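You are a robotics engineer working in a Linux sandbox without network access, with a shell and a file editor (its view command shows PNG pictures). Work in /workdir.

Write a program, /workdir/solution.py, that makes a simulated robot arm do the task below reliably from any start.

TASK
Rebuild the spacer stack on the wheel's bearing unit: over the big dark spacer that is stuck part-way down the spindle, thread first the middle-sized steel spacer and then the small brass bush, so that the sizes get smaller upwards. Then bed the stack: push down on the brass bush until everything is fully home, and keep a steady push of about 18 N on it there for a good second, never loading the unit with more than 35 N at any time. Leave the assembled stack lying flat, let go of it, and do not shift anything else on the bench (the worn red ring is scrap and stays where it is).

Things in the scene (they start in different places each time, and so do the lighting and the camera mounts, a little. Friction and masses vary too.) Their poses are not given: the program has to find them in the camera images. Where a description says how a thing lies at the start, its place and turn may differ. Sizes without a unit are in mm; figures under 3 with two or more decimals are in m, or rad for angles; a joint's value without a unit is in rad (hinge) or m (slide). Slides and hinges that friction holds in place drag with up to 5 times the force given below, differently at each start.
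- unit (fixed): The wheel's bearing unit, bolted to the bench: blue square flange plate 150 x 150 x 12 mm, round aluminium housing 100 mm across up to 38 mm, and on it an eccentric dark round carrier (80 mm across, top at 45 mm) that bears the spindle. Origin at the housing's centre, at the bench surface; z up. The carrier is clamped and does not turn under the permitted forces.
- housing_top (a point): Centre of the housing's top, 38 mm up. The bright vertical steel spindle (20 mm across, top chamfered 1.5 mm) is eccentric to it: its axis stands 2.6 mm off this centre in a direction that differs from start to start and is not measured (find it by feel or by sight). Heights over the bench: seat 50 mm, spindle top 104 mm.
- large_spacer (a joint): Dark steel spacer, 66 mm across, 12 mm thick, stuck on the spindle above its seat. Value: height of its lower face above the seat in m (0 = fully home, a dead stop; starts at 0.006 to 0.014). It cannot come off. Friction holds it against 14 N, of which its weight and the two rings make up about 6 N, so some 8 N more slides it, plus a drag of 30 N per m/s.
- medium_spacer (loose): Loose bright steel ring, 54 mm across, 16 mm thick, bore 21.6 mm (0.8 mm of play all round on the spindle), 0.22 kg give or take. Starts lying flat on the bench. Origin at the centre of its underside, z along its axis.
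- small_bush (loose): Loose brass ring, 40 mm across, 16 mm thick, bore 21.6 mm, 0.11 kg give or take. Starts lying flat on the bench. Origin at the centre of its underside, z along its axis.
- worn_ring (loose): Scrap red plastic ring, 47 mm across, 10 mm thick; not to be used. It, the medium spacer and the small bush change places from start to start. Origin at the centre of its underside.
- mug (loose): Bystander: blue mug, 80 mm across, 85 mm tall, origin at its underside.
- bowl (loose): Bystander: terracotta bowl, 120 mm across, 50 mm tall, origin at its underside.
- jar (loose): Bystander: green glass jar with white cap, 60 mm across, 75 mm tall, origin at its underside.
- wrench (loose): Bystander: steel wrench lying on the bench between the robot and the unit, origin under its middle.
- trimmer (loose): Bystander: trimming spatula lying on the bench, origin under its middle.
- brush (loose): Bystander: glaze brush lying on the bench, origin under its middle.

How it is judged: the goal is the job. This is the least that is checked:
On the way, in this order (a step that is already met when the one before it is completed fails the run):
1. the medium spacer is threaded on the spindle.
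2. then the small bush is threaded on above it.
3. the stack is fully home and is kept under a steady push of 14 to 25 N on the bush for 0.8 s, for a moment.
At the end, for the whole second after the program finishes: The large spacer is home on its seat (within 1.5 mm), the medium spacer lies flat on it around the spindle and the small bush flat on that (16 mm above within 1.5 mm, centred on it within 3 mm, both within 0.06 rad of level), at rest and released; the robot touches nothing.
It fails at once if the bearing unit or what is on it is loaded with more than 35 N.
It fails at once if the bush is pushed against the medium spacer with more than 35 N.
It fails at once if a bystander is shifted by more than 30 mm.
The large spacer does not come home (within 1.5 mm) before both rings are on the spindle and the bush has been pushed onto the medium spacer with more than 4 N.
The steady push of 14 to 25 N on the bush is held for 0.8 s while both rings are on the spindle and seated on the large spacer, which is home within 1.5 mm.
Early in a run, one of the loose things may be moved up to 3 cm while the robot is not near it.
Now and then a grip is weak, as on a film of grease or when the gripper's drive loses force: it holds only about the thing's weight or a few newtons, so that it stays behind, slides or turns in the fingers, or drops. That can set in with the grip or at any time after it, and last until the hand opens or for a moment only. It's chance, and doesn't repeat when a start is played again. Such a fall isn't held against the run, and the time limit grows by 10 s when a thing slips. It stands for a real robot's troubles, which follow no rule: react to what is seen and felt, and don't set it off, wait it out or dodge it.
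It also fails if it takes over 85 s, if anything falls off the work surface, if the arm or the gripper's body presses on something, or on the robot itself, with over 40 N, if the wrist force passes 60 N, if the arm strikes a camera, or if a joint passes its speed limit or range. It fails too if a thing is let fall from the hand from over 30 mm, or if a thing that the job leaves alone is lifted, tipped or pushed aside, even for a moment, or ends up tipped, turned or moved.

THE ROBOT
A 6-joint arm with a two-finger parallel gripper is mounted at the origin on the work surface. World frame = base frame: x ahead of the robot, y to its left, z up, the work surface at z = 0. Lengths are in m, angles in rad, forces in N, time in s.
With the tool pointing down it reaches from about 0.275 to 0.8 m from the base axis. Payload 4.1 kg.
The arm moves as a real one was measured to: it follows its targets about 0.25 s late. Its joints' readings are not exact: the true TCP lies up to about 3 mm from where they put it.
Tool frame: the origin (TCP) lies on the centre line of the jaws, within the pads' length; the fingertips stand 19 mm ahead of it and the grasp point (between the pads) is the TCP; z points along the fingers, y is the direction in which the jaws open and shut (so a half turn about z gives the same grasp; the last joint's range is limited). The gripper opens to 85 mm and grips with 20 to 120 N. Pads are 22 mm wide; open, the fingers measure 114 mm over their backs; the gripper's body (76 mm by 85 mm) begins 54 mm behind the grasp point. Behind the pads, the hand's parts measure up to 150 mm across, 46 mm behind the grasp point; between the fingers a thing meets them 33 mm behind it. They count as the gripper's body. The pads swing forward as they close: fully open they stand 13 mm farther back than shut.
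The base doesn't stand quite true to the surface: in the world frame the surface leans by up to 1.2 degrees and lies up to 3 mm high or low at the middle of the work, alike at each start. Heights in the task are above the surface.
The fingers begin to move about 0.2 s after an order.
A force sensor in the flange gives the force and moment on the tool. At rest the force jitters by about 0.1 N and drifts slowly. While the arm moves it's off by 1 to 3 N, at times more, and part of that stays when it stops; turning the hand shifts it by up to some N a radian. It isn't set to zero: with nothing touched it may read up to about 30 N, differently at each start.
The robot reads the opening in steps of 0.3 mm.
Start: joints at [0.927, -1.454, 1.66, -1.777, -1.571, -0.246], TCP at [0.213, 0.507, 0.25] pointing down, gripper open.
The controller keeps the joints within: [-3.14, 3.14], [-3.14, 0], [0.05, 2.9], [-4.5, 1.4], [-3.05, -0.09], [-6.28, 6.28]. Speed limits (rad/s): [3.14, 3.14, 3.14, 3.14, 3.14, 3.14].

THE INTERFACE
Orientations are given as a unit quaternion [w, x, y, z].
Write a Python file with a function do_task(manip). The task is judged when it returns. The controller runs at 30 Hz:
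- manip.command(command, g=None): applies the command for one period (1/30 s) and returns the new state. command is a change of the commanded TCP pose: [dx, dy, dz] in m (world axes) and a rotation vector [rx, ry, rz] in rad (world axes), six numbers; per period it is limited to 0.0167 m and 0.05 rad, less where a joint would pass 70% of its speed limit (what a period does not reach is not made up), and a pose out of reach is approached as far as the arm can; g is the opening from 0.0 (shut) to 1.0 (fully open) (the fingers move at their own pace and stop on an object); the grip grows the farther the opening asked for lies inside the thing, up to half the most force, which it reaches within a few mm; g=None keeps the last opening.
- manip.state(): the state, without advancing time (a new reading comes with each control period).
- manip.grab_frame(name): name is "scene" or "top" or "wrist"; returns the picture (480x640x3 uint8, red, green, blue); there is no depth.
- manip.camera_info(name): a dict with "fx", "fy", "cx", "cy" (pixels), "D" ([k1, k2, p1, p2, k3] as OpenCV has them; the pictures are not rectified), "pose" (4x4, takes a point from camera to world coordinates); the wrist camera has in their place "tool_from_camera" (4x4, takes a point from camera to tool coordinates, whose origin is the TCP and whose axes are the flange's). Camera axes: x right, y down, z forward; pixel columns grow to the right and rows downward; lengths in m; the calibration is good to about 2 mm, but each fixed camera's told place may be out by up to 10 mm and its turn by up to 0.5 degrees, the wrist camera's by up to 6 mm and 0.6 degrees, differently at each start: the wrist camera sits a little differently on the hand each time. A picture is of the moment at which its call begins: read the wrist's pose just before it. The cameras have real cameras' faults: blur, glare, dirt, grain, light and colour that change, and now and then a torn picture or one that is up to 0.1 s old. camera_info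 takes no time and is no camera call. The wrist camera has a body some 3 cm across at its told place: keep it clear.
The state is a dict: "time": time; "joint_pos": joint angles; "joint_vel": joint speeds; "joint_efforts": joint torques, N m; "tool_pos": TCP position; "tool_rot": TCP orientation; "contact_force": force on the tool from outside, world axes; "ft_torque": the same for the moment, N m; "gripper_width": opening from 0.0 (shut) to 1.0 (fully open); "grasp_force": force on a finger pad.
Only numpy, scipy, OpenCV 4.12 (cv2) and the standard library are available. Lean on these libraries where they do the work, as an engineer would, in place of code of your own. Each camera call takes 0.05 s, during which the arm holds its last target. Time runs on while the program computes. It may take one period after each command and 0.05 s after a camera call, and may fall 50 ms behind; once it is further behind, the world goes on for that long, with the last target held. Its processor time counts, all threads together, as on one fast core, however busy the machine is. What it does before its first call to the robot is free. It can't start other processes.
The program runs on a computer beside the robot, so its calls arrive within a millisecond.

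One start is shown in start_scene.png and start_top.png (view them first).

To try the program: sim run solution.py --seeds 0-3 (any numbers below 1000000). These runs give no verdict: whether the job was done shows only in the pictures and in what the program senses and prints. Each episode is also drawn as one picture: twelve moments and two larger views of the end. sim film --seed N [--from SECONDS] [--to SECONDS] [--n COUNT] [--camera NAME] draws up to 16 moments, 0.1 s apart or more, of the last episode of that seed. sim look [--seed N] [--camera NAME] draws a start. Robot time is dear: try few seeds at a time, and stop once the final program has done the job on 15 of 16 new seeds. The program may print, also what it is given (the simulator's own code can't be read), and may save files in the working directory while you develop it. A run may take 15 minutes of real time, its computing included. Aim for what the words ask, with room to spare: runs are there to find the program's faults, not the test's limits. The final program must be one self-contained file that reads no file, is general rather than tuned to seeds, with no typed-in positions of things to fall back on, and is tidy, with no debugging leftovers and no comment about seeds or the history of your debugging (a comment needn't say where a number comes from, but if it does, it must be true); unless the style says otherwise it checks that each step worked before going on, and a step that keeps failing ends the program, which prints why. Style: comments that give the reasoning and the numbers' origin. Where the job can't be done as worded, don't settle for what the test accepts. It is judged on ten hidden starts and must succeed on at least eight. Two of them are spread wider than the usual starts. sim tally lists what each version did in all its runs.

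```bash
cd /workdir; ls -la; sim --help; nproc; python3 -c "import cv2,scipy,numpy;print(cv2.__version__,scipy.__version__,numpy.__version__)"
```

View /workdir/start_scene.png

View /workdir/start_top.png

```text
total 808
drwxr-xr-x  3 agent agent   4096 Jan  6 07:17 .
drwxr-xr-x 23 root  root    4096 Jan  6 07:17 ..
drwxr-xr-x  2 agent agent   4096 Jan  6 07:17 pics
-rw-r--r--  1 agent agent 450113 Jan  1  1970 start_scene.png
-rw-r--r--  1 agent agent 361151 Jan  1  1970 start_top.png
usage: sim [-h] {run,look,film,tally} ...

positional arguments:
  {run,look,film,tally}

options:
  -h, --help            show this help message and exit
4
4.12.0 1.16.1 2.3.5
```

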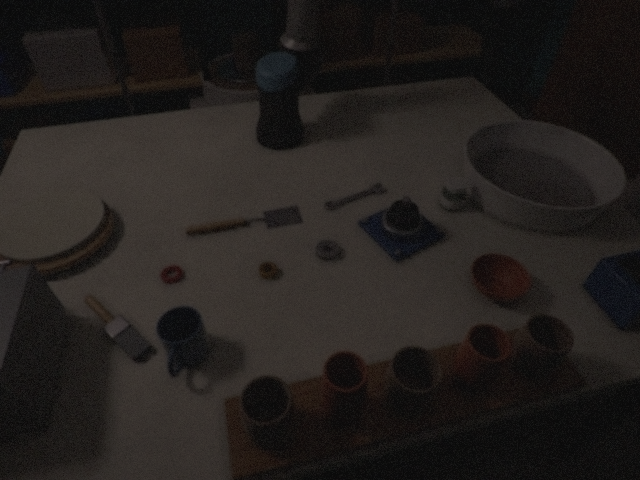

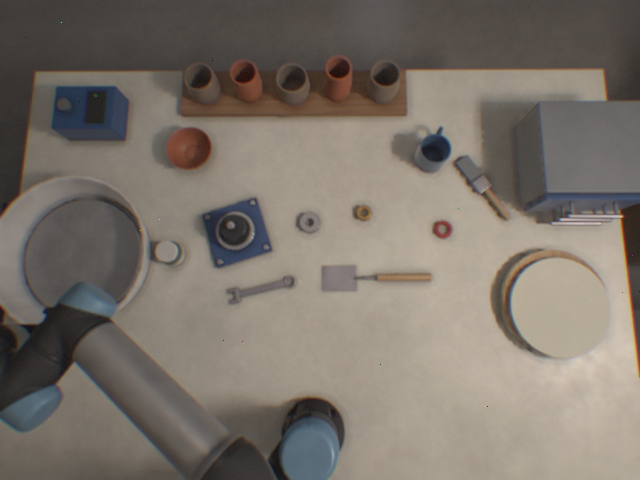

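```bash
cd /workdir; for c in run look film tally; do sim $c --help; done; for s in 1 2 3 4 5 6; do sim look --seed $s --camera top; done; sim look --seed 1 --camera wrist; ls pics
```

```text
usage: sim run [-h] [--seeds SEEDS] [--film] program

positional arguments:
  program

options:
  -h, --help     show this help message and exit
  --seeds SEEDS
  --film
usage: sim look [-h] [--seed SEED] [--camera CAMERA]

options:
  -h, --help       show this help message and exit
  --seed SEED
  --camera CAMERA
usage: sim film [-h] [--seed SEED] [--from START] [--to STOP] [--n N]
                [--camera CAMERA]

options:
  -h, --help       show this help message and exit
  --seed SEED
  --from START
  --to STOP
  --n N
  --camera CAMERA
usage: sim tally [-h] [program]

positional arguments:
  program

options:
  -h, --help  show this help message and exit
picture: /workdir/pics/look_1.png
picture: /workdir/pics/look_2.png
picture: /workdir/pics/look_3.png
picture: /workdir/pics/look_4.png
picture: /workdir/pics/look_5.png
picture: /workdir/pics/look_6.png
picture: /workdir/pics/look_7.png
look_1.png
look_2.png
look_3.png
look_4.png
look_5.png
look_6.png
look_7.png
```

```bash
cd /workdir; python3 -c "
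import cv2,numpy as np
im=[cv2.imread(f'pics/look_{i}.png') for i in range(1,8)]
print([i.shape for i in im])
cv2.imwrite('m.png',np.vstack([np.hstack(im[0:2]),np.hstack(im[2:4]),np.hstack(im[4:6])]))"
```

View /workdir/m.png

View /workdir/pics/look_7.png

```text
[(480, 640, 3), (480, 640, 3), (480, 640, 3), (480, 640, 3), (480, 640, 3), (480, 640, 3), (480, 640, 3)]
```

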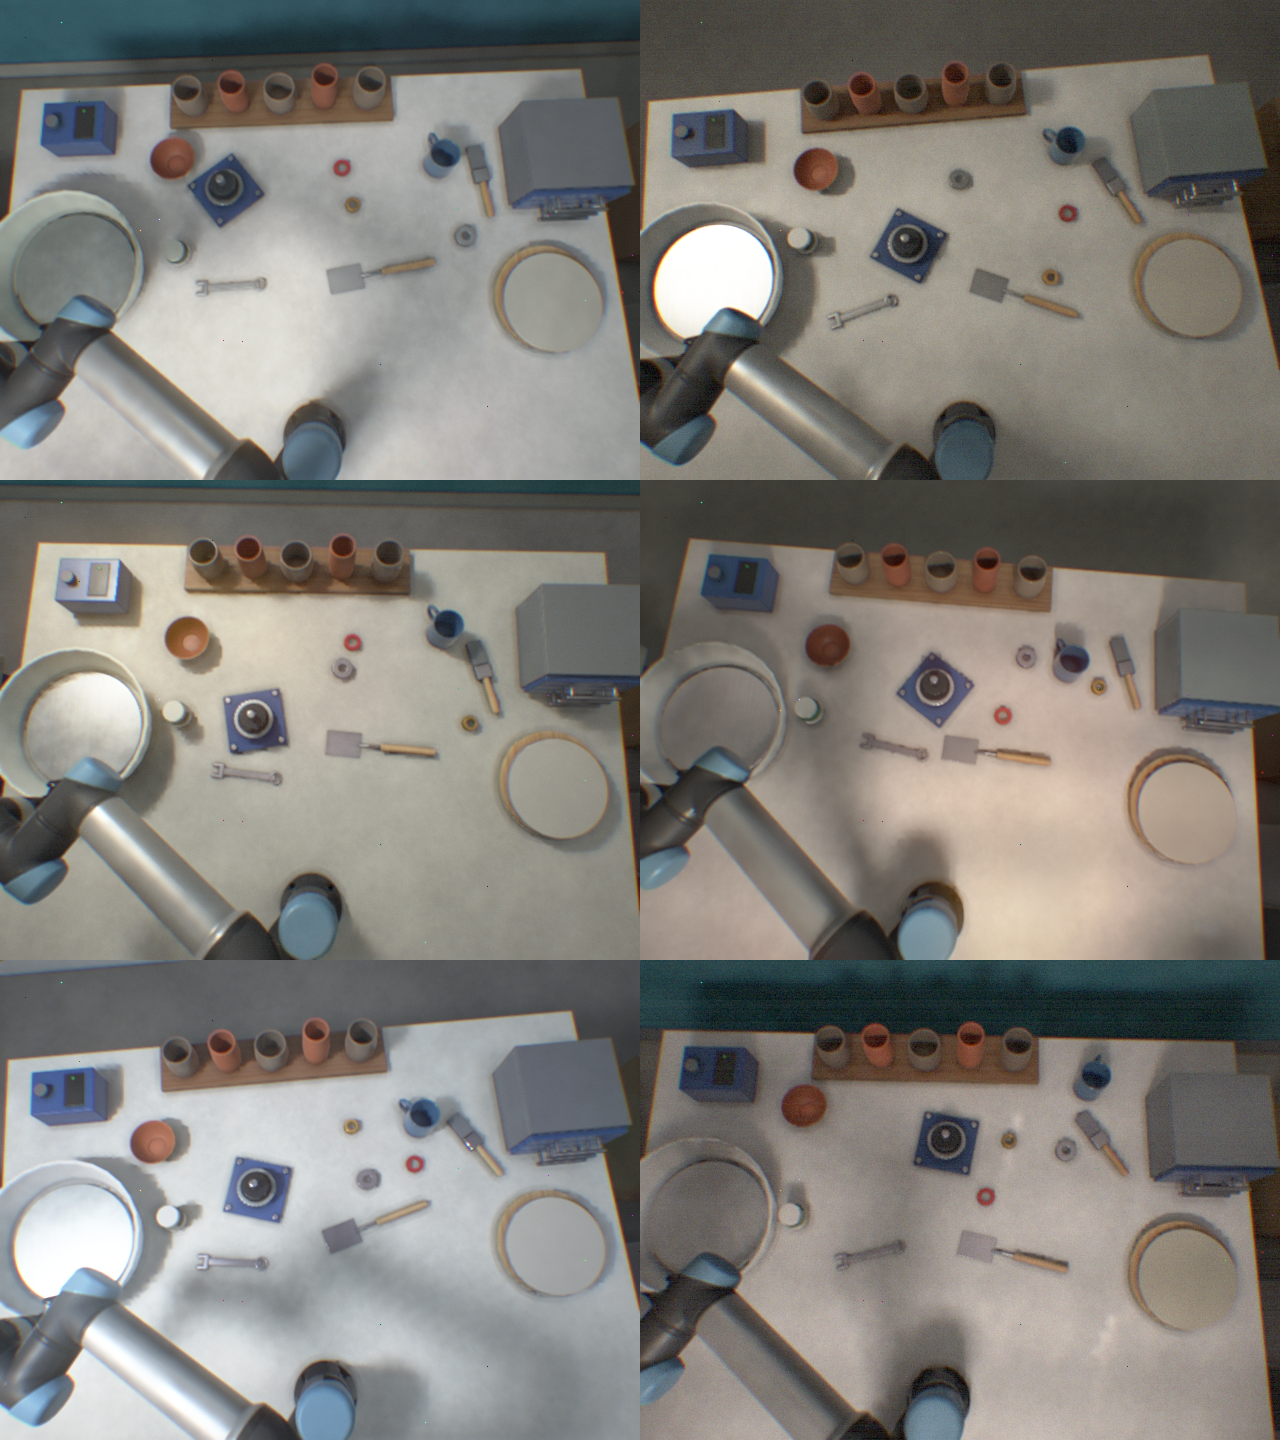

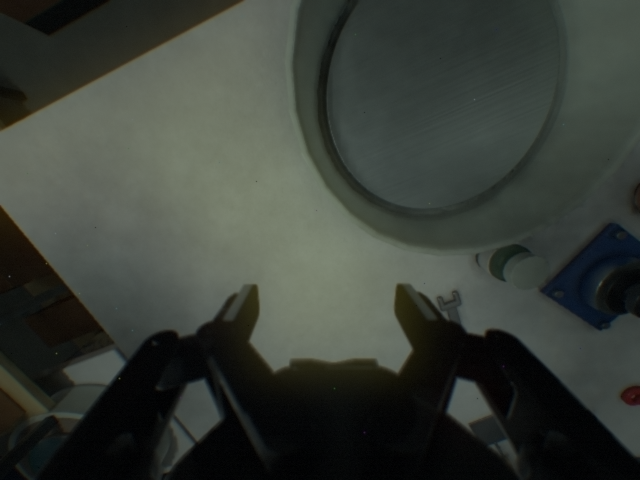

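```bash
cd /workdir; mkdir -p d; cat > p0.py <<'E'
import numpy as np, cv2, pickle, os, time
def do_task(m):
    np.set_printoptions(precision=4,suppress=True)
    print(m.state())
    o={}
    for c in ("top","scene","wrist"):
        print(c,m.camera_info(c)); o[c]=(m.camera_info(c),[m.grab_frame(c) for _ in range(3)])
    o['s']=m.state()
    pickle.dump(o,open(f'/workdir/d/p0_{time.time():.3f}.pkl','wb'))
E
sim run p0.py --seeds 0-1; ls d pics
```

```text
seed 0: ran (1.75 s)
  peaks (forces smoothed over 0.04 s; joint_speed as a share of its limit): {'wrist_N': 0.02, 'joint_speed': 0.0}
  printed:
    {'time': 0.0, 'joint_pos': array([ 0.9269, -1.4535,  1.66  , -1.7773, -1.5708, -0.2461]), 'joint_vel': array([ 0.0017, -0.0009, -0.0033, -0.0014, -0.0026, -0.0002]), 'joint_efforts': array([  0.1136, -28.0492, -22.6329,  -2.5416,  -0.0152,   0.016 ]), 'tool_pos': array([0.213 , 0.507 , 0.2503]), 'tool_rot': array([ 0.    ,  0.8329,  0.5534, -0.    ]), 'contact_force': array([  4.2871,   7.7868, -13.0139]), 'ft_torque': array([ 0.1893, -0.2451, -0.0837]), 'grasp_force': 0.0, 'gripper_width': 1.0004683840749415}
    top {'fx': 489.59, 'fy': 489.59, 'cx': 316.41, 'cy': 217.19, 'D': array([0., 0., 0., 0., 0.]), 'pose': array([[-0.0265, -0.9753,  0.2194,  0.2607],
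           [-0.9996,  0.0283,  0.0049, -0.0387],
           [-0.011 , -0.2192, -0.9756,  1.2518],
           [ 0.    ,  0.    ,  0.    ,  1.    ]])}
    scene {'fx': 429.8, 'fy': 429.6, 'cx': 320.5, 'cy': 239.9, 'D': array([-0.028 ,  0.0185,  0.    ,  0.    ,  0.    ]), 'pose': array([[ 0.2169,  0.7024, -0.6779,  1.1603],
           [ 0.9761, -0.1447,  0.1624, -0.172 ],
           [ 0.016 , -0.6969, -0.717 ,  0.7455],
           [ 0.    ,  0.    ,  0.    ,  1.    ]])}
    wrist {'fx': 233.89522240527182, 'fy': 233.36540362438222, 'cx': 317.53887973640855, 'cy': 238.1635914332784, 'D': array([0., 0., 0., 0., 0.]), 'tool_from_camera': array([[-0.0004, -0.9545, -0.2983,  0.0764],
           [ 1.    , -0.0005,  0.0003, -0.0084],
           [-0.0004, -0.2983,  0.9545, -0.1248],
           [ 0.    ,  0.    ,  0.    ,  1.    ]])}
seed 1: ran (1.75 s)
  peaks (forces smoothed over 0.04 s; joint_speed as a share of its limit): {'wrist_N': 0.02, 'joint_speed': 0.0}
  printed:
    {'time': 0.0, 'joint_pos': array([ 0.9269, -1.4535,  1.66  , -1.7773, -1.5708, -0.2461]), 'joint_vel': array([-0.0006,  0.0007, -0.0029, -0.0002,  0.0036,  0.0027]), 'joint_efforts': array([  0.1223, -28.1017, -22.6131,  -2.5356,   0.0291,   0.0373]), 'tool_pos': array([0.213 , 0.507 , 0.2503]), 'tool_rot': array([-0.    ,  0.8329,  0.5534,  0.    ]), 'contact_force': array([ 1.0344, -7.7464, -3.3645]), 'ft_torque': array([-0.0781,  0.0335, -0.0925]), 'grasp_force': 0.0, 'gripper_width': 1.0004683840749415}
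    top {'fx': 489.59, 'fy': 489.59, 'cx': 316.41, 'cy': 217.19, 'D': array([0., 0., 0., 0., 0.]), 'pose': array([[-0.0382, -0.9734,  0.2259,  0.2373],
           [-0.9991,  0.0417,  0.0106, -0.0271],
           [-0.0197, -0.2253, -0.9741,  1.2704],
           [ 0.    ,  0.    ,  0.    ,  1.    ]])}
    scene {'fx': 429.8, 'fy': 429.6, 'cx': 320.5, 'cy': 239.9, 'D': array([-0.028 ,  0.0185,  0.    ,  0.    ,  0.    ]), 'pose': array([[ 0.2547,  0.6766, -0.6909,  1.1653],
           [ 0.9669, -0.1658,  0.1941, -0.1942],
           [ 0.0168, -0.7174, -0.6964,  0.7047],
           [ 0.    ,  0.    ,  0.    ,  1.    ]])}
    wrist {'fx': 233.89522240527182, 'fy': 233.36540362438222, 'cx': 317.53887973640855, 'cy': 238.1635914332784, 'D': array([0., 0., 0., 0., 0.]), 'tool_from_camera': array([[-0.0004, -0.9545, -0.2983,  0.0764],
           [ 1.    , -0.0005,  0.0003, -0.0083],
           [-0.0004, -0.2983,  0.9545, -0.1248],
           [ 0.    ,  0.    ,  0.    ,  1.    ]])}
2 run
d:
p0_1799219896.382.pkl
p0_1799219897.277.pkl

pics:
look_1.png
look_2.png
look_3.png
look_4.png
look_5.png
look_6.png
look_7.png
```

```bash
cd /workdir; mkdir -p looks; time (for s in $(seq 0 47); do f=$(sim look --seed $s --camera top | awk '{print $2}'); mv $f looks/top_$s.png; done); python3 -c "
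import cv2,numpy as np
im=[cv2.imread(f'looks/top_{i}.png')[90:330,130:530] for i in range(7,31)]
cv2.imwrite('m.png',np.vstack([np.hstack(im[i:i+4]) for i in range(0,24,4)]))"
```

View /workdir/m.png

```text

real	1m33.067s
user	0m1.377s
sys	0m0.334s
```

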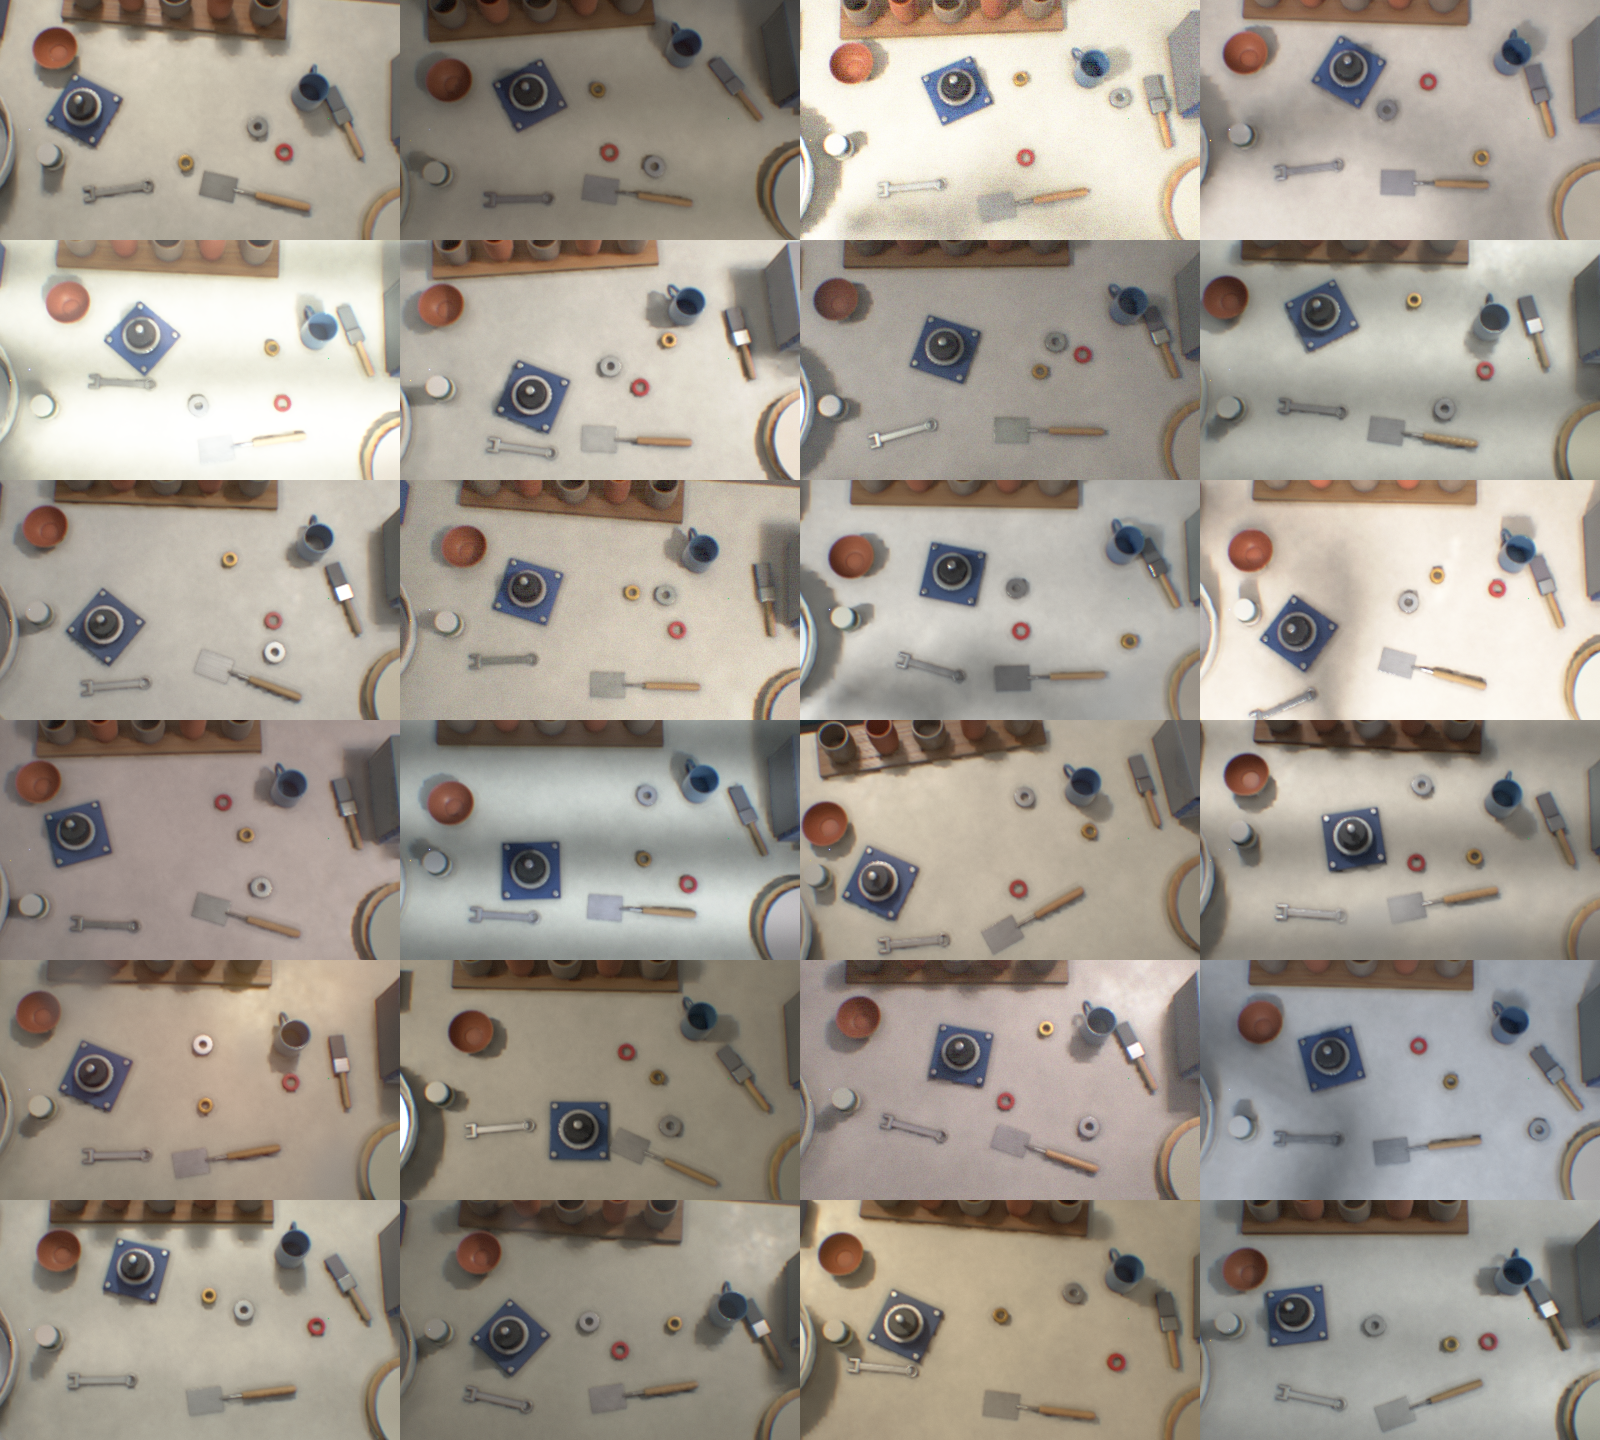

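```bash
cd /workdir; cat > t1.py <<'E'
import numpy as np, cv2, pickle, glob, time
from scipy.spatial.transform import Rotation as R
o=pickle.load(open(sorted(glob.glob('d/p0*'))[0],'rb'))
ci=o['top'][0]
def proj(ci,T,P):
    c=(P-T[:3,3])@T[:3,:3]
    return np.stack([c[...,0]/c[...,2]*ci['fx']+ci['cx'],c[...,1]/c[...,2]*ci['fy']+ci['cy']],-1)
res=0.002
xs=np.arange(0.85,0.2,-res); ys=np.arange(0.45,-0.55,-res)
def rect(im,z):
    X,Y=np.meshgrid(xs,ys,indexing='ij')
    uv=proj(ci,ci['pose'],np.stack([X,Y,0*X+z],-1)).astype(np.float32)
    return cv2.remap(im.astype(np.float32),uv,None,cv2.INTER_CUBIC,borderMode=cv2.BORDER_REPLICATE)
def field(im):
    L=np.log(np.maximum(cv2.GaussianBlur(im,(0,0),0.9),0)+10)
    gx=cv2.Sobel(L,cv2.CV_32F,1,0)/8; gy=cv2.Sobel(L,cv2.CV_32F,0,1)/8
    a=(gx*gx-gy*gy).sum(2); b=(2*gx*gy).sum(2); m=(gx*gx+gy*gy).sum(2)
    e=m+6*np.median(m)+1e-4
    return a/e,b/e
def circ(f,r):
    r/=res; n=int(r+3); y,x=np.mgrid[-n:n+1,-n:n+1]; d=np.hypot(x,y); w=np.exp(-.5*((d-r)/0.8)**2); w/=w.sum(); t=2*np.arctan2(y,x)
    return cv2.filter2D(f[0],-1,w*np.cos(t))+cv2.filter2D(f[1],-1,w*np.sin(t))
def band(im,r0,r1):
    n=int(r1/res)+1; y,x=np.mgrid[-n:n+1,-n:n+1]; d=np.hypot(x,y)*res; w=((d>=r0)&(d<=r1))*1.; return cv2.filter2D(im,-1,w/w.sum())
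outs=[]
for s in range(48):
    im=rect(cv2.imread(f'looks/top_{s}.png')[...,::-1],0.014)
    f=field(im); bore=circ(f,0.0095)
    bg=cv2.resize(cv2.medianBlur(cv2.resize(im,None,fx=.25,fy=.25,interpolation=cv2.INTER_AREA).clip(0,255).astype(np.uint8),31),im.shape[1::-1]).astype(np.float32)
    L=np.log((im.clip(0)+8)/(bg+8))
    vis=im.clip(0,255).astype(np.uint8)[...,::-1].copy()
    line=f'{s:2d} '
    for name,r,col in (('steel',.027,(255,0,0)),('brass',.02,(0,255,255)),('red',.0235,(0,0,255))):
        c=band(L,.013,r-.003); rg=c[...,0]-c[...,1]; gb=c[...,1]-c[...,2]
        sc=np.sqrt(np.maximum(circ(f,r),0)*np.maximum(bore,0))
        if name=='steel': ok=(rg<.12)&(gb<.12)&(rg>-.15)&(gb>-.2)
        if name=='brass': ok=(gb>.12)&(gb>rg)
        if name=='red': ok=(rg>.2)&(gb<rg)
        sc=sc*ok
        i,j=np.unravel_index(sc.argmax(),sc.shape); v=sc[i,j]; cv2.circle(vis,(int(j),int(i)),18,col,2)
        cv2.circle(sc,(int(j),int(i)),12,0,-1)
        line+=f'{name} {v:.2f}/{sc.max():.2f} rg {rg[i,j]:5.2f} gb {gb[i,j]:5.2f} | '
    print(line); outs.append(cv2.resize(vis,None,fx=.6,fy=.6,interpolation=cv2.INTER_AREA))
cv2.imwrite('m.png',np.vstack([np.hstack(outs[i:i+6]) for i in range(0,48,6)]))
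E
python3 t1.py
```

View /workdir/m.png

```text
 0 steel 0.80/0.57 rg -0.02 gb -0.05 | brass 0.90/0.29 rg  0.16 gb  0.40 | red 0.95/0.44 rg  0.74 gb -0.05 | 
 1 steel 0.78/0.63 rg -0.02 gb -0.01 | brass 0.91/0.28 rg  0.21 gb  0.35 | red 0.94/0.46 rg  0.69 gb -0.03 | 
 2 steel 0.64/0.57 rg -0.01 gb -0.02 | brass 0.84/0.30 rg  0.19 gb  0.43 | red 0.90/0.31 rg  0.69 gb -0.04 | 
 3 steel 0.76/0.52 rg  0.03 gb -0.06 | brass 0.85/0.33 rg  0.17 gb  0.38 | red 0.89/0.53 rg  0.71 gb -0.04 | 
 4 steel 0.73/0.61 rg  0.02 gb -0.05 | brass 0.76/0.24 rg  0.15 gb  0.39 | red 0.91/0.45 rg  0.61 gb  0.05 | 
 5 steel 0.71/0.62 rg  0.04 gb -0.06 | brass 0.83/0.18 rg  0.17 gb  0.40 | red 0.93/0.36 rg  0.73 gb -0.05 | 
 6 steel 0.63/0.46 rg  0.01 gb -0.03 | brass 0.67/0.22 rg  0.17 gb  0.38 | red 0.90/0.27 rg  0.68 gb -0.02 | 
 7 steel 0.81/0.55 rg -0.01 gb -0.02 | brass 0.84/0.34 rg  0.17 gb  0.42 | red 0.90/0.46 rg  0.71 gb -0.02 | 
 8 steel 0.76/0.61 rg -0.00 gb -0.06 | brass 0.82/0.31 rg  0.17 gb  0.39 | red 0.94/0.27 rg  0.60 gb  0.07 | 
 9 steel 0.64/0.55 rg -0.03 gb -0.03 | brass 0.74/0.18 rg  0.18 gb  0.40 | red 0.89/0.21 rg  0.66 gb -0.04 | 
10 steel 0.75/0.65 rg -0.02 gb -0.07 | brass 0.88/0.18 rg  0.18 gb  0.41 | red 0.95/0.37 rg  0.74 gb -0.06 | 
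11 steel 0.62/0.60 rg -0.01 gb -0.00 | brass 0.85/0.19 rg  0.14 gb  0.31 | red 0.92/0.37 rg  0.44 gb  0.00 | 
12 steel 0.77/0.66 rg -0.02 gb -0.01 | brass 0.84/0.35 rg  0.17 gb  0.34 | red 0.90/0.28 rg  0.60 gb -0.02 | 
13 steel 0.63/0.56 rg -0.04 gb  0.00 | brass 0.80/0.31 rg  0.17 gb  0.35 | red 0.89/0.24 rg  0.70 gb -0.08 | 
14 steel 0.69/0.61 rg -0.01 gb -0.04 | brass 0.89/0.20 rg  0.17 gb  0.37 | red 0.85/0.32 rg  0.58 gb -0.03 | 
15 steel 0.91/0.64 rg -0.02 gb -0.02 | brass 0.85/0.27 rg  0.17 gb  0.33 | red 0.89/0.46 rg  0.42 gb -0.00 | 
16 steel 0.69/0.53 rg -0.03 gb -0.01 | brass 0.79/0.21 rg  0.16 gb  0.35 | red 0.85/0.23 rg  0.52 gb -0.02 | 
17 steel 0.63/0.56 rg  0.00 gb -0.02 | brass 0.89/0.21 rg  0.19 gb  0.41 | red 0.95/0.40 rg  0.76 gb -0.02 | 
18 steel 0.75/0.63 rg -0.01 gb -0.04 | brass 0.88/0.28 rg  0.16 gb  0.43 | red 0.87/0.51 rg  0.67 gb -0.02 | 
19 steel 0.79/0.66 rg -0.05 gb  0.01 | brass 0.84/0.54 rg  0.13 gb  0.36 | red 0.95/0.49 rg  0.57 gb -0.02 | 
20 steel 0.77/0.52 rg -0.00 gb -0.08 | brass 0.73/0.25 rg  0.20 gb  0.34 | red 0.91/0.31 rg  0.65 gb -0.07 | 
21 steel 0.75/0.51 rg -0.00 gb -0.05 | brass 0.78/0.33 rg  0.19 gb  0.39 | red 0.93/0.51 rg  0.63 gb -0.04 | 
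22 steel 0.70/0.42 rg -0.02 gb -0.05 | brass 0.89/0.25 rg  0.17 gb  0.41 | red 0.89/0.42 rg  0.61 gb -0.04 | 
23 steel 0.94/0.64 rg -0.05 gb -0.08 | brass 0.76/0.23 rg  0.16 gb  0.40 | red 0.89/0.36 rg  0.50 gb -0.03 | 
24 steel 0.75/0.62 rg -0.01 gb -0.04 | brass 0.79/0.34 rg  0.18 gb  0.37 | red 0.94/0.47 rg  0.71 gb -0.04 | 
25 steel 0.71/0.59 rg -0.03 gb -0.03 | brass 0.86/0.25 rg  0.06 gb  0.38 | red 0.83/0.32 rg  0.60 gb -0.02 | 
26 steel 0.71/0.65 rg -0.03 gb -0.02 | brass 0.80/0.25 rg  0.17 gb  0.39 | red 0.94/0.48 rg  0.78 gb -0.05 | 
27 steel 0.83/0.57 rg -0.04 gb -0.03 | brass 0.88/0.42 rg  0.16 gb  0.39 | red 0.83/0.40 rg  0.67 gb -0.03 | 
28 steel 0.77/0.62 rg -0.00 gb -0.06 | brass 0.85/0.23 rg  0.15 gb  0.32 | red 0.87/0.33 rg  0.62 gb -0.07 | 
29 steel 0.76/0.49 rg -0.00 gb -0.04 | brass 0.82/0.22 rg  0.18 gb  0.41 | red 0.92/0.40 rg  0.81 gb -0.03 | 
30 steel 0.75/0.60 rg -0.01 gb -0.01 | brass 0.79/0.24 rg  0.14 gb  0.33 | red 0.90/0.41 rg  0.56 gb -0.02 | 
31 steel 0.55/0.54 rg  0.01 gb -0.03 | brass 0.78/0.19 rg  0.20 gb  0.34 | red 0.91/0.21 rg  0.75 gb -0.03 | 
32 steel 0.56/0.56 rg  0.03 gb -0.01 | brass 0.82/0.16 rg  0.18 gb  0.34 | red 0.96/0.24 rg  0.56 gb  0.09 | 
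33 steel 0.70/0.64 rg  0.00 gb -0.06 | brass 0.90/0.21 rg  0.20 gb  0.39 | red 0.93/0.45 rg  0.64 gb -0.06 | 
34 steel 0.70/0.66 rg -0.02 gb -0.04 | brass 0.83/0.25 rg  0.20 gb  0.32 | red 0.92/0.37 rg  0.69 gb -0.04 | 
35 steel 0.79/0.64 rg -0.03 gb -0.02 | brass 0.70/0.26 rg  0.15 gb  0.35 | red 0.96/0.40 rg  0.63 gb -0.02 | 
36 steel 0.72/0.47 rg -0.03 gb -0.03 | brass 0.89/0.28 rg  0.14 gb  0.34 | red 0.94/0.42 rg  0.61 gb -0.03 | 
37 steel 0.76/0.50 rg  0.11 gb -0.05 | brass 0.84/0.21 rg  0.26 gb  0.33 | red 0.91/0.83 rg  0.82 gb -0.06 | 
38 steel 0.70/0.58 rg -0.03 gb -0.01 | brass 0.85/0.24 rg  0.15 gb  0.34 | red 0.92/0.38 rg  0.53 gb  0.02 | 
39 steel 0.88/0.61 rg -0.06 gb -0.03 | brass 0.93/0.24 rg  0.12 gb  0.37 | red 0.79/0.42 rg  0.26 gb -0.03 | 
40 steel 0.68/0.65 rg -0.01 gb -0.03 | brass 0.87/0.20 rg  0.17 gb  0.39 | red 0.96/0.40 rg  0.72 gb -0.03 | 
41 steel 0.92/0.61 rg -0.00 gb -0.05 | brass 0.79/0.37 rg  0.19 gb  0.22 | red 0.69/0.00 rg  0.26 gb -0.06 | 
42 steel 0.71/0.59 rg  0.00 gb -0.08 | brass 0.85/0.20 rg  0.19 gb  0.35 | red 0.80/0.43 rg  0.62 gb -0.07 | 
43 steel 0.78/0.59 rg -0.01 gb -0.04 | brass 0.86/0.19 rg  0.17 gb  0.39 | red 0.95/0.44 rg  0.76 gb -0.03 | 
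44 steel 0.73/0.54 rg -0.00 gb -0.02 | brass 0.84/0.17 rg  0.19 gb  0.34 | red 0.90/0.46 rg  0.70 gb -0.07 | 
45 steel 0.75/0.59 rg -0.02 gb -0.04 | brass 0.88/0.26 rg  0.20 gb  0.41 | red 0.95/0.33 rg  0.70 gb -0.02 | 
46 steel 0.85/0.51 rg -0.01 gb -0.09 | brass 0.84/0.12 rg  0.18 gb  0.38 | red 0.95/0.45 rg  0.69 gb -0.05 | 
47 steel 0.74/0.51 rg -0.03 gb -0.03 | brass 0.91/0.29 rg  0.19 gb  0.33 | red 0.93/0.32 rg  0.65 gb -0.07 |
```

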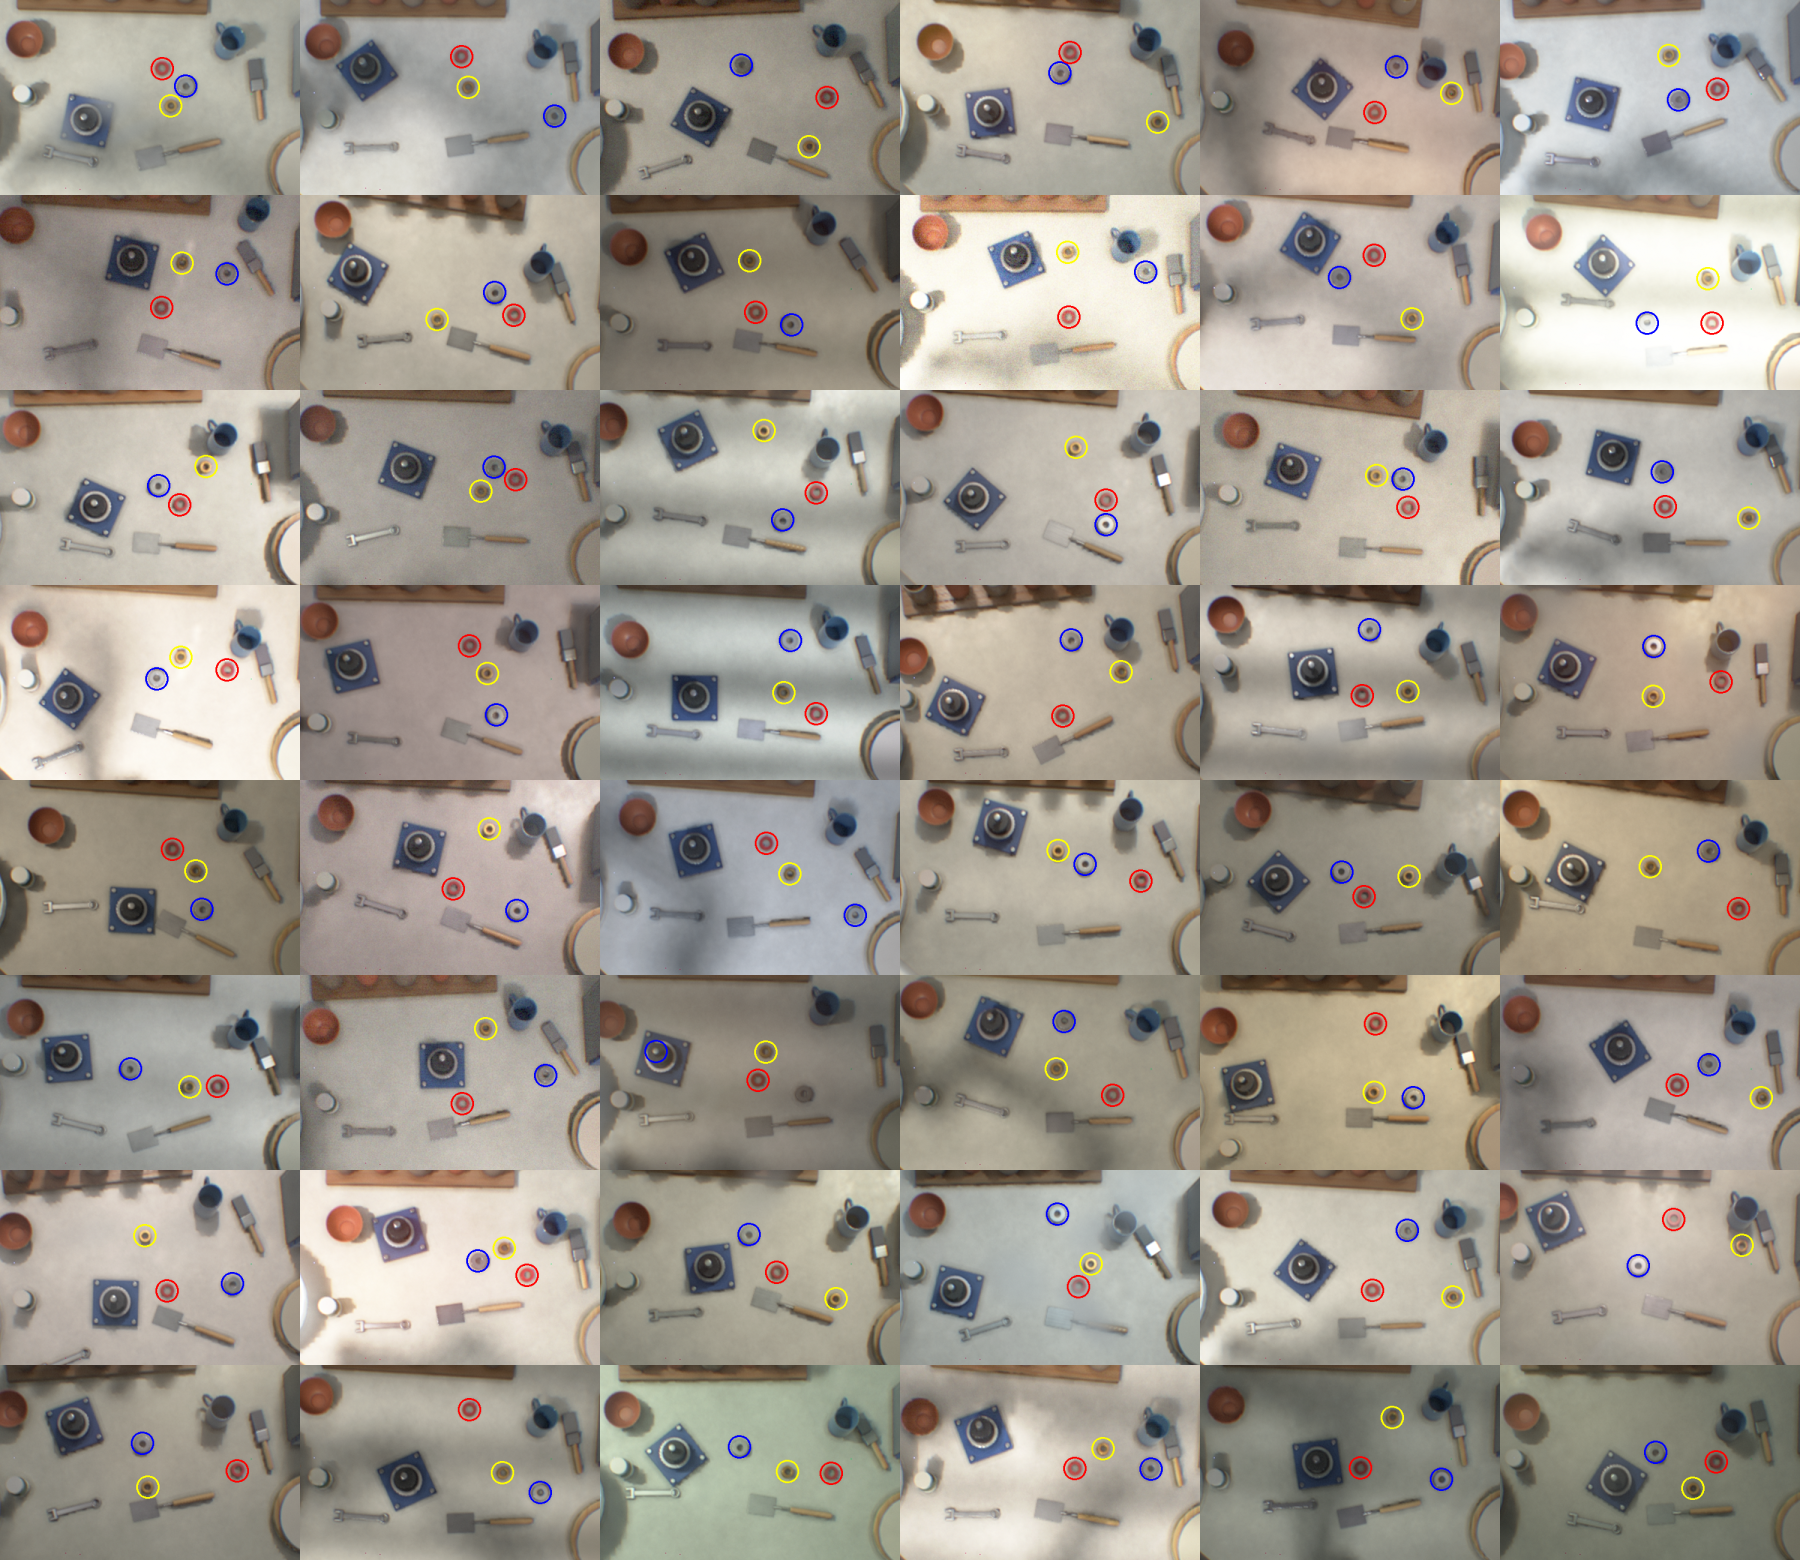

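```bash
cd /workdir; cat > p1.py <<'E'
import numpy as np, cv2, pickle, time
from scipy.spatial.transform import Rotation as R
def proj(ci,T,P):
    c=(P-T[:3,3])@T[:3,:3]
    return np.stack([c[...,0]/c[...,2]*ci['fx']+ci['cx'],c[...,1]/c[...,2]*ci['fy']+ci['cy']],-1)
def rect(ci,T,im,c,h,res,z):
    xs=c[0]-np.arange(-h[0],h[0],res); ys=c[1]-np.arange(-h[1],h[1],res)
    X,Y=np.meshgrid(xs,ys,indexing='ij')
    uv=proj(ci,T,np.stack([X,Y,0*X+z],-1)).astype(np.float32)
    return cv2.remap(im.astype(np.float32),uv,None,cv2.INTER_CUBIC,borderMode=cv2.BORDER_REPLICATE),X,Y
def field(im):
    L=np.log(np.maximum(cv2.GaussianBlur(im,(0,0),0.9),0)+10)
    gx=cv2.Sobel(L,cv2.CV_32F,1,0)/8; gy=cv2.Sobel(L,cv2.CV_32F,0,1)/8
    a=(gx*gx-gy*gy).sum(2); b=(2*gx*gy).sum(2); m=(gx*gx+gy*gy).sum(2)
    e=m+6*np.median(m)+1e-4
    return a/e,b/e
def circ(f,r):
    n=int(r+3); y,x=np.mgrid[-n:n+1,-n:n+1]; d=np.hypot(x,y); w=np.exp(-.5*((d-r)/0.8)**2); w/=w.sum(); t=2*np.arctan2(y,x)
    return np.maximum(cv2.filter2D(f[0],-1,w*np.cos(t))+cv2.filter2D(f[1],-1,w*np.sin(t)),0)
def down(y): return R.from_euler('z',y)*R.from_euler('x',np.pi)
def do_task(m):
    np.set_printoptions(precision=4,suppress=True)
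    log=[];pics=[]
    s=m.state(); S=dict(p=s['tool_pos'].copy(),r=R.from_quat(s['tool_rot'],scalar_first=True))
    def step(p=None,r=None,g=None):
        p=S['p'] if p is None else p; r=S['r'] if r is None else r
        s=m.command(np.r_[p-S['p'],(r*S['r'].inv()).as_rotvec()],g); S['p']=np.array(p);S['r']=r
        log.append((S['p'].copy(),s)); return s
    def wait(t,g=None):
        for _ in range(int(t*30)): step(g=g)
    def move(p,yaw=0,v=.25,g=None):
        p0,r0=S['p'],S['r']; rv=(down(yaw)*r0.inv()).as_rotvec(); p=np.array(p)
        n=int(30*max(.4,1.57*np.linalg.norm(p-p0)/v,1.57*np.linalg.norm(rv)/1.2))
        for i in range(1,n+1):
            a=.5-.5*np.cos(np.pi*i/n); step(p0+a*(p-p0),R.from_rotvec(a*rv)*r0,g)
    def pic(tag,cam='wrist',n=3):
        s=m.state(); ci=m.camera_info(cam); ims=[m.grab_frame(cam) for _ in range(n)]
        if cam=='wrist':
            T=np.eye(4);T[:3,:3]=R.from_quat(s['tool_rot'],scalar_first=True).as_matrix();T[:3,3]=s['tool_pos'];T=T@ci['tool_from_camera']
        else:T=ci['pose']
        pics.append((tag,ci,T,s,ims)); return ci,T,np.mean(ims,0)
    def find(v,c,h,res,z,r1,r2,ex=None):
        im,X,Y=rect(*v,c,h,res,z); f=field(im); sc=np.sqrt(circ(f,r1/res)*circ(f,r2/res))
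        if ex is not None: sc[np.hypot(X-ex[0],Y-ex[1])<.08]=0
        k=sc.argmax(); print(sc.max(),X.flat[k],Y.flat[k]); return np.array([X.flat[k],Y.flat[k]])
    v=pic('top','top')
    u=find(v,(.55,.1),(.17,.2),.002,.042,.05,.04)
    st=find(v,(.55,-.15),(.17,.25),.002,.015,.027,.0095,u)
    move([u[0]-.07,u[1],.2]); wait(.6); pic('u_far')
    move([u[0]-.07,u[1],.135]); wait(.6); pic('u_above')
    move([u[0],u[1],.135]); wait(.6); pic('u_on')
    move([st[0]-.03,st[1],.135]); wait(.6); st=find(pic('r_high'),st,(.07,.07),.001,.016,.027,.0105)
    move([*st,.06]); wait(.6); st=find(pic('r_low'),st,(.05,.05),.001,.016,.027,.0105)
    move([*st,.035],g=.85); wait(.6); pic('r_low2')
    f0=np.mean([step()['contact_force'] for _ in range(6)],0)
    for i in range(400):
        s=step(S['p']-[0,0,.006/30])
        if s['contact_force'][2]-f0[2]>2: break
    print('touch',s['time'],s['tool_pos'],S['p']); zt=s['tool_pos'][2]
    move([*st,zt+.0065]); wait(.3); pic('pre'); wait(1,g=.5); pic('grip')
    move([*st,.15]); wait(.6); pic('lift')
    move([u[0]-.06,u[1],.135]); wait(.6); pic('h60')
    move([u[0]-.04,u[1],.135]); wait(.6); pic('h40')
    move([u[0],u[1],.135]); wait(.6); pic('h0')
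    move([u[0],u[1]+.017,.135]); wait(.6)
    f0=np.mean([step()['contact_force'] for _ in range(6)],0)
    for i in range(130):
        s=step(S['p']-[0,0,.004/30])
        if s['contact_force'][2]-f0[2]>2: break
    print('touch',s['time'],s['tool_pos'],S['p']); wait(.7); pic('touch')
    move(S['p']+[0,0,.02]); wait(.5)
    pickle.dump((log,pics),open('/workdir/d/p1.pkl','wb'))
E
sim run p1.py --seeds 2; python3 -c "
import pickle,cv2,numpy as np
log,pics=pickle.load(open('d/p1.pkl','rb'))
im=[cv2.putText(p[4][0][...,::-1].copy(),p[0],(5,25),0,1,(0,255,0),2) for p in pics[1:]]
while len(im)%3: im.append(im[0]*0)
cv2.imwrite('m.png',np.vstack([np.hstack(im[i:i+3]) for i in range(0,12,3)]))
"; python3 -c "import matplotlib"
```

View /workdir/m.png

```text
seed 2: ran (33.67 s)
  peaks (forces smoothed over 0.04 s; joint_speed as a share of its limit): {'wrist_N': 15.78, 'joint_speed': 0.19}
  printed:
    0.9517538 0.4819999999999999 0.10199999999999984
    0.9189454 0.5259999999999999 -0.3260000000000004
    0.88179517 0.5189999999999999 -0.33200000000000046
    0.6992004 0.5219999999999999 -0.3300000000000005
    touch 16.7833 [ 0.522  -0.33    0.0081] [ 0.522  -0.33    0.0066]
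    touch 30.6167 [0.482 0.119 0.123] [0.482  0.119  0.1221]
seed 2 drawn, picture: /workdir/pics/film_3_2.png
1 run
Traceback (most recent call last):
  File "<string>", line 1, in <module>
    import matplotlib
ModuleNotFoundError: No module named 'matplotlib'
```

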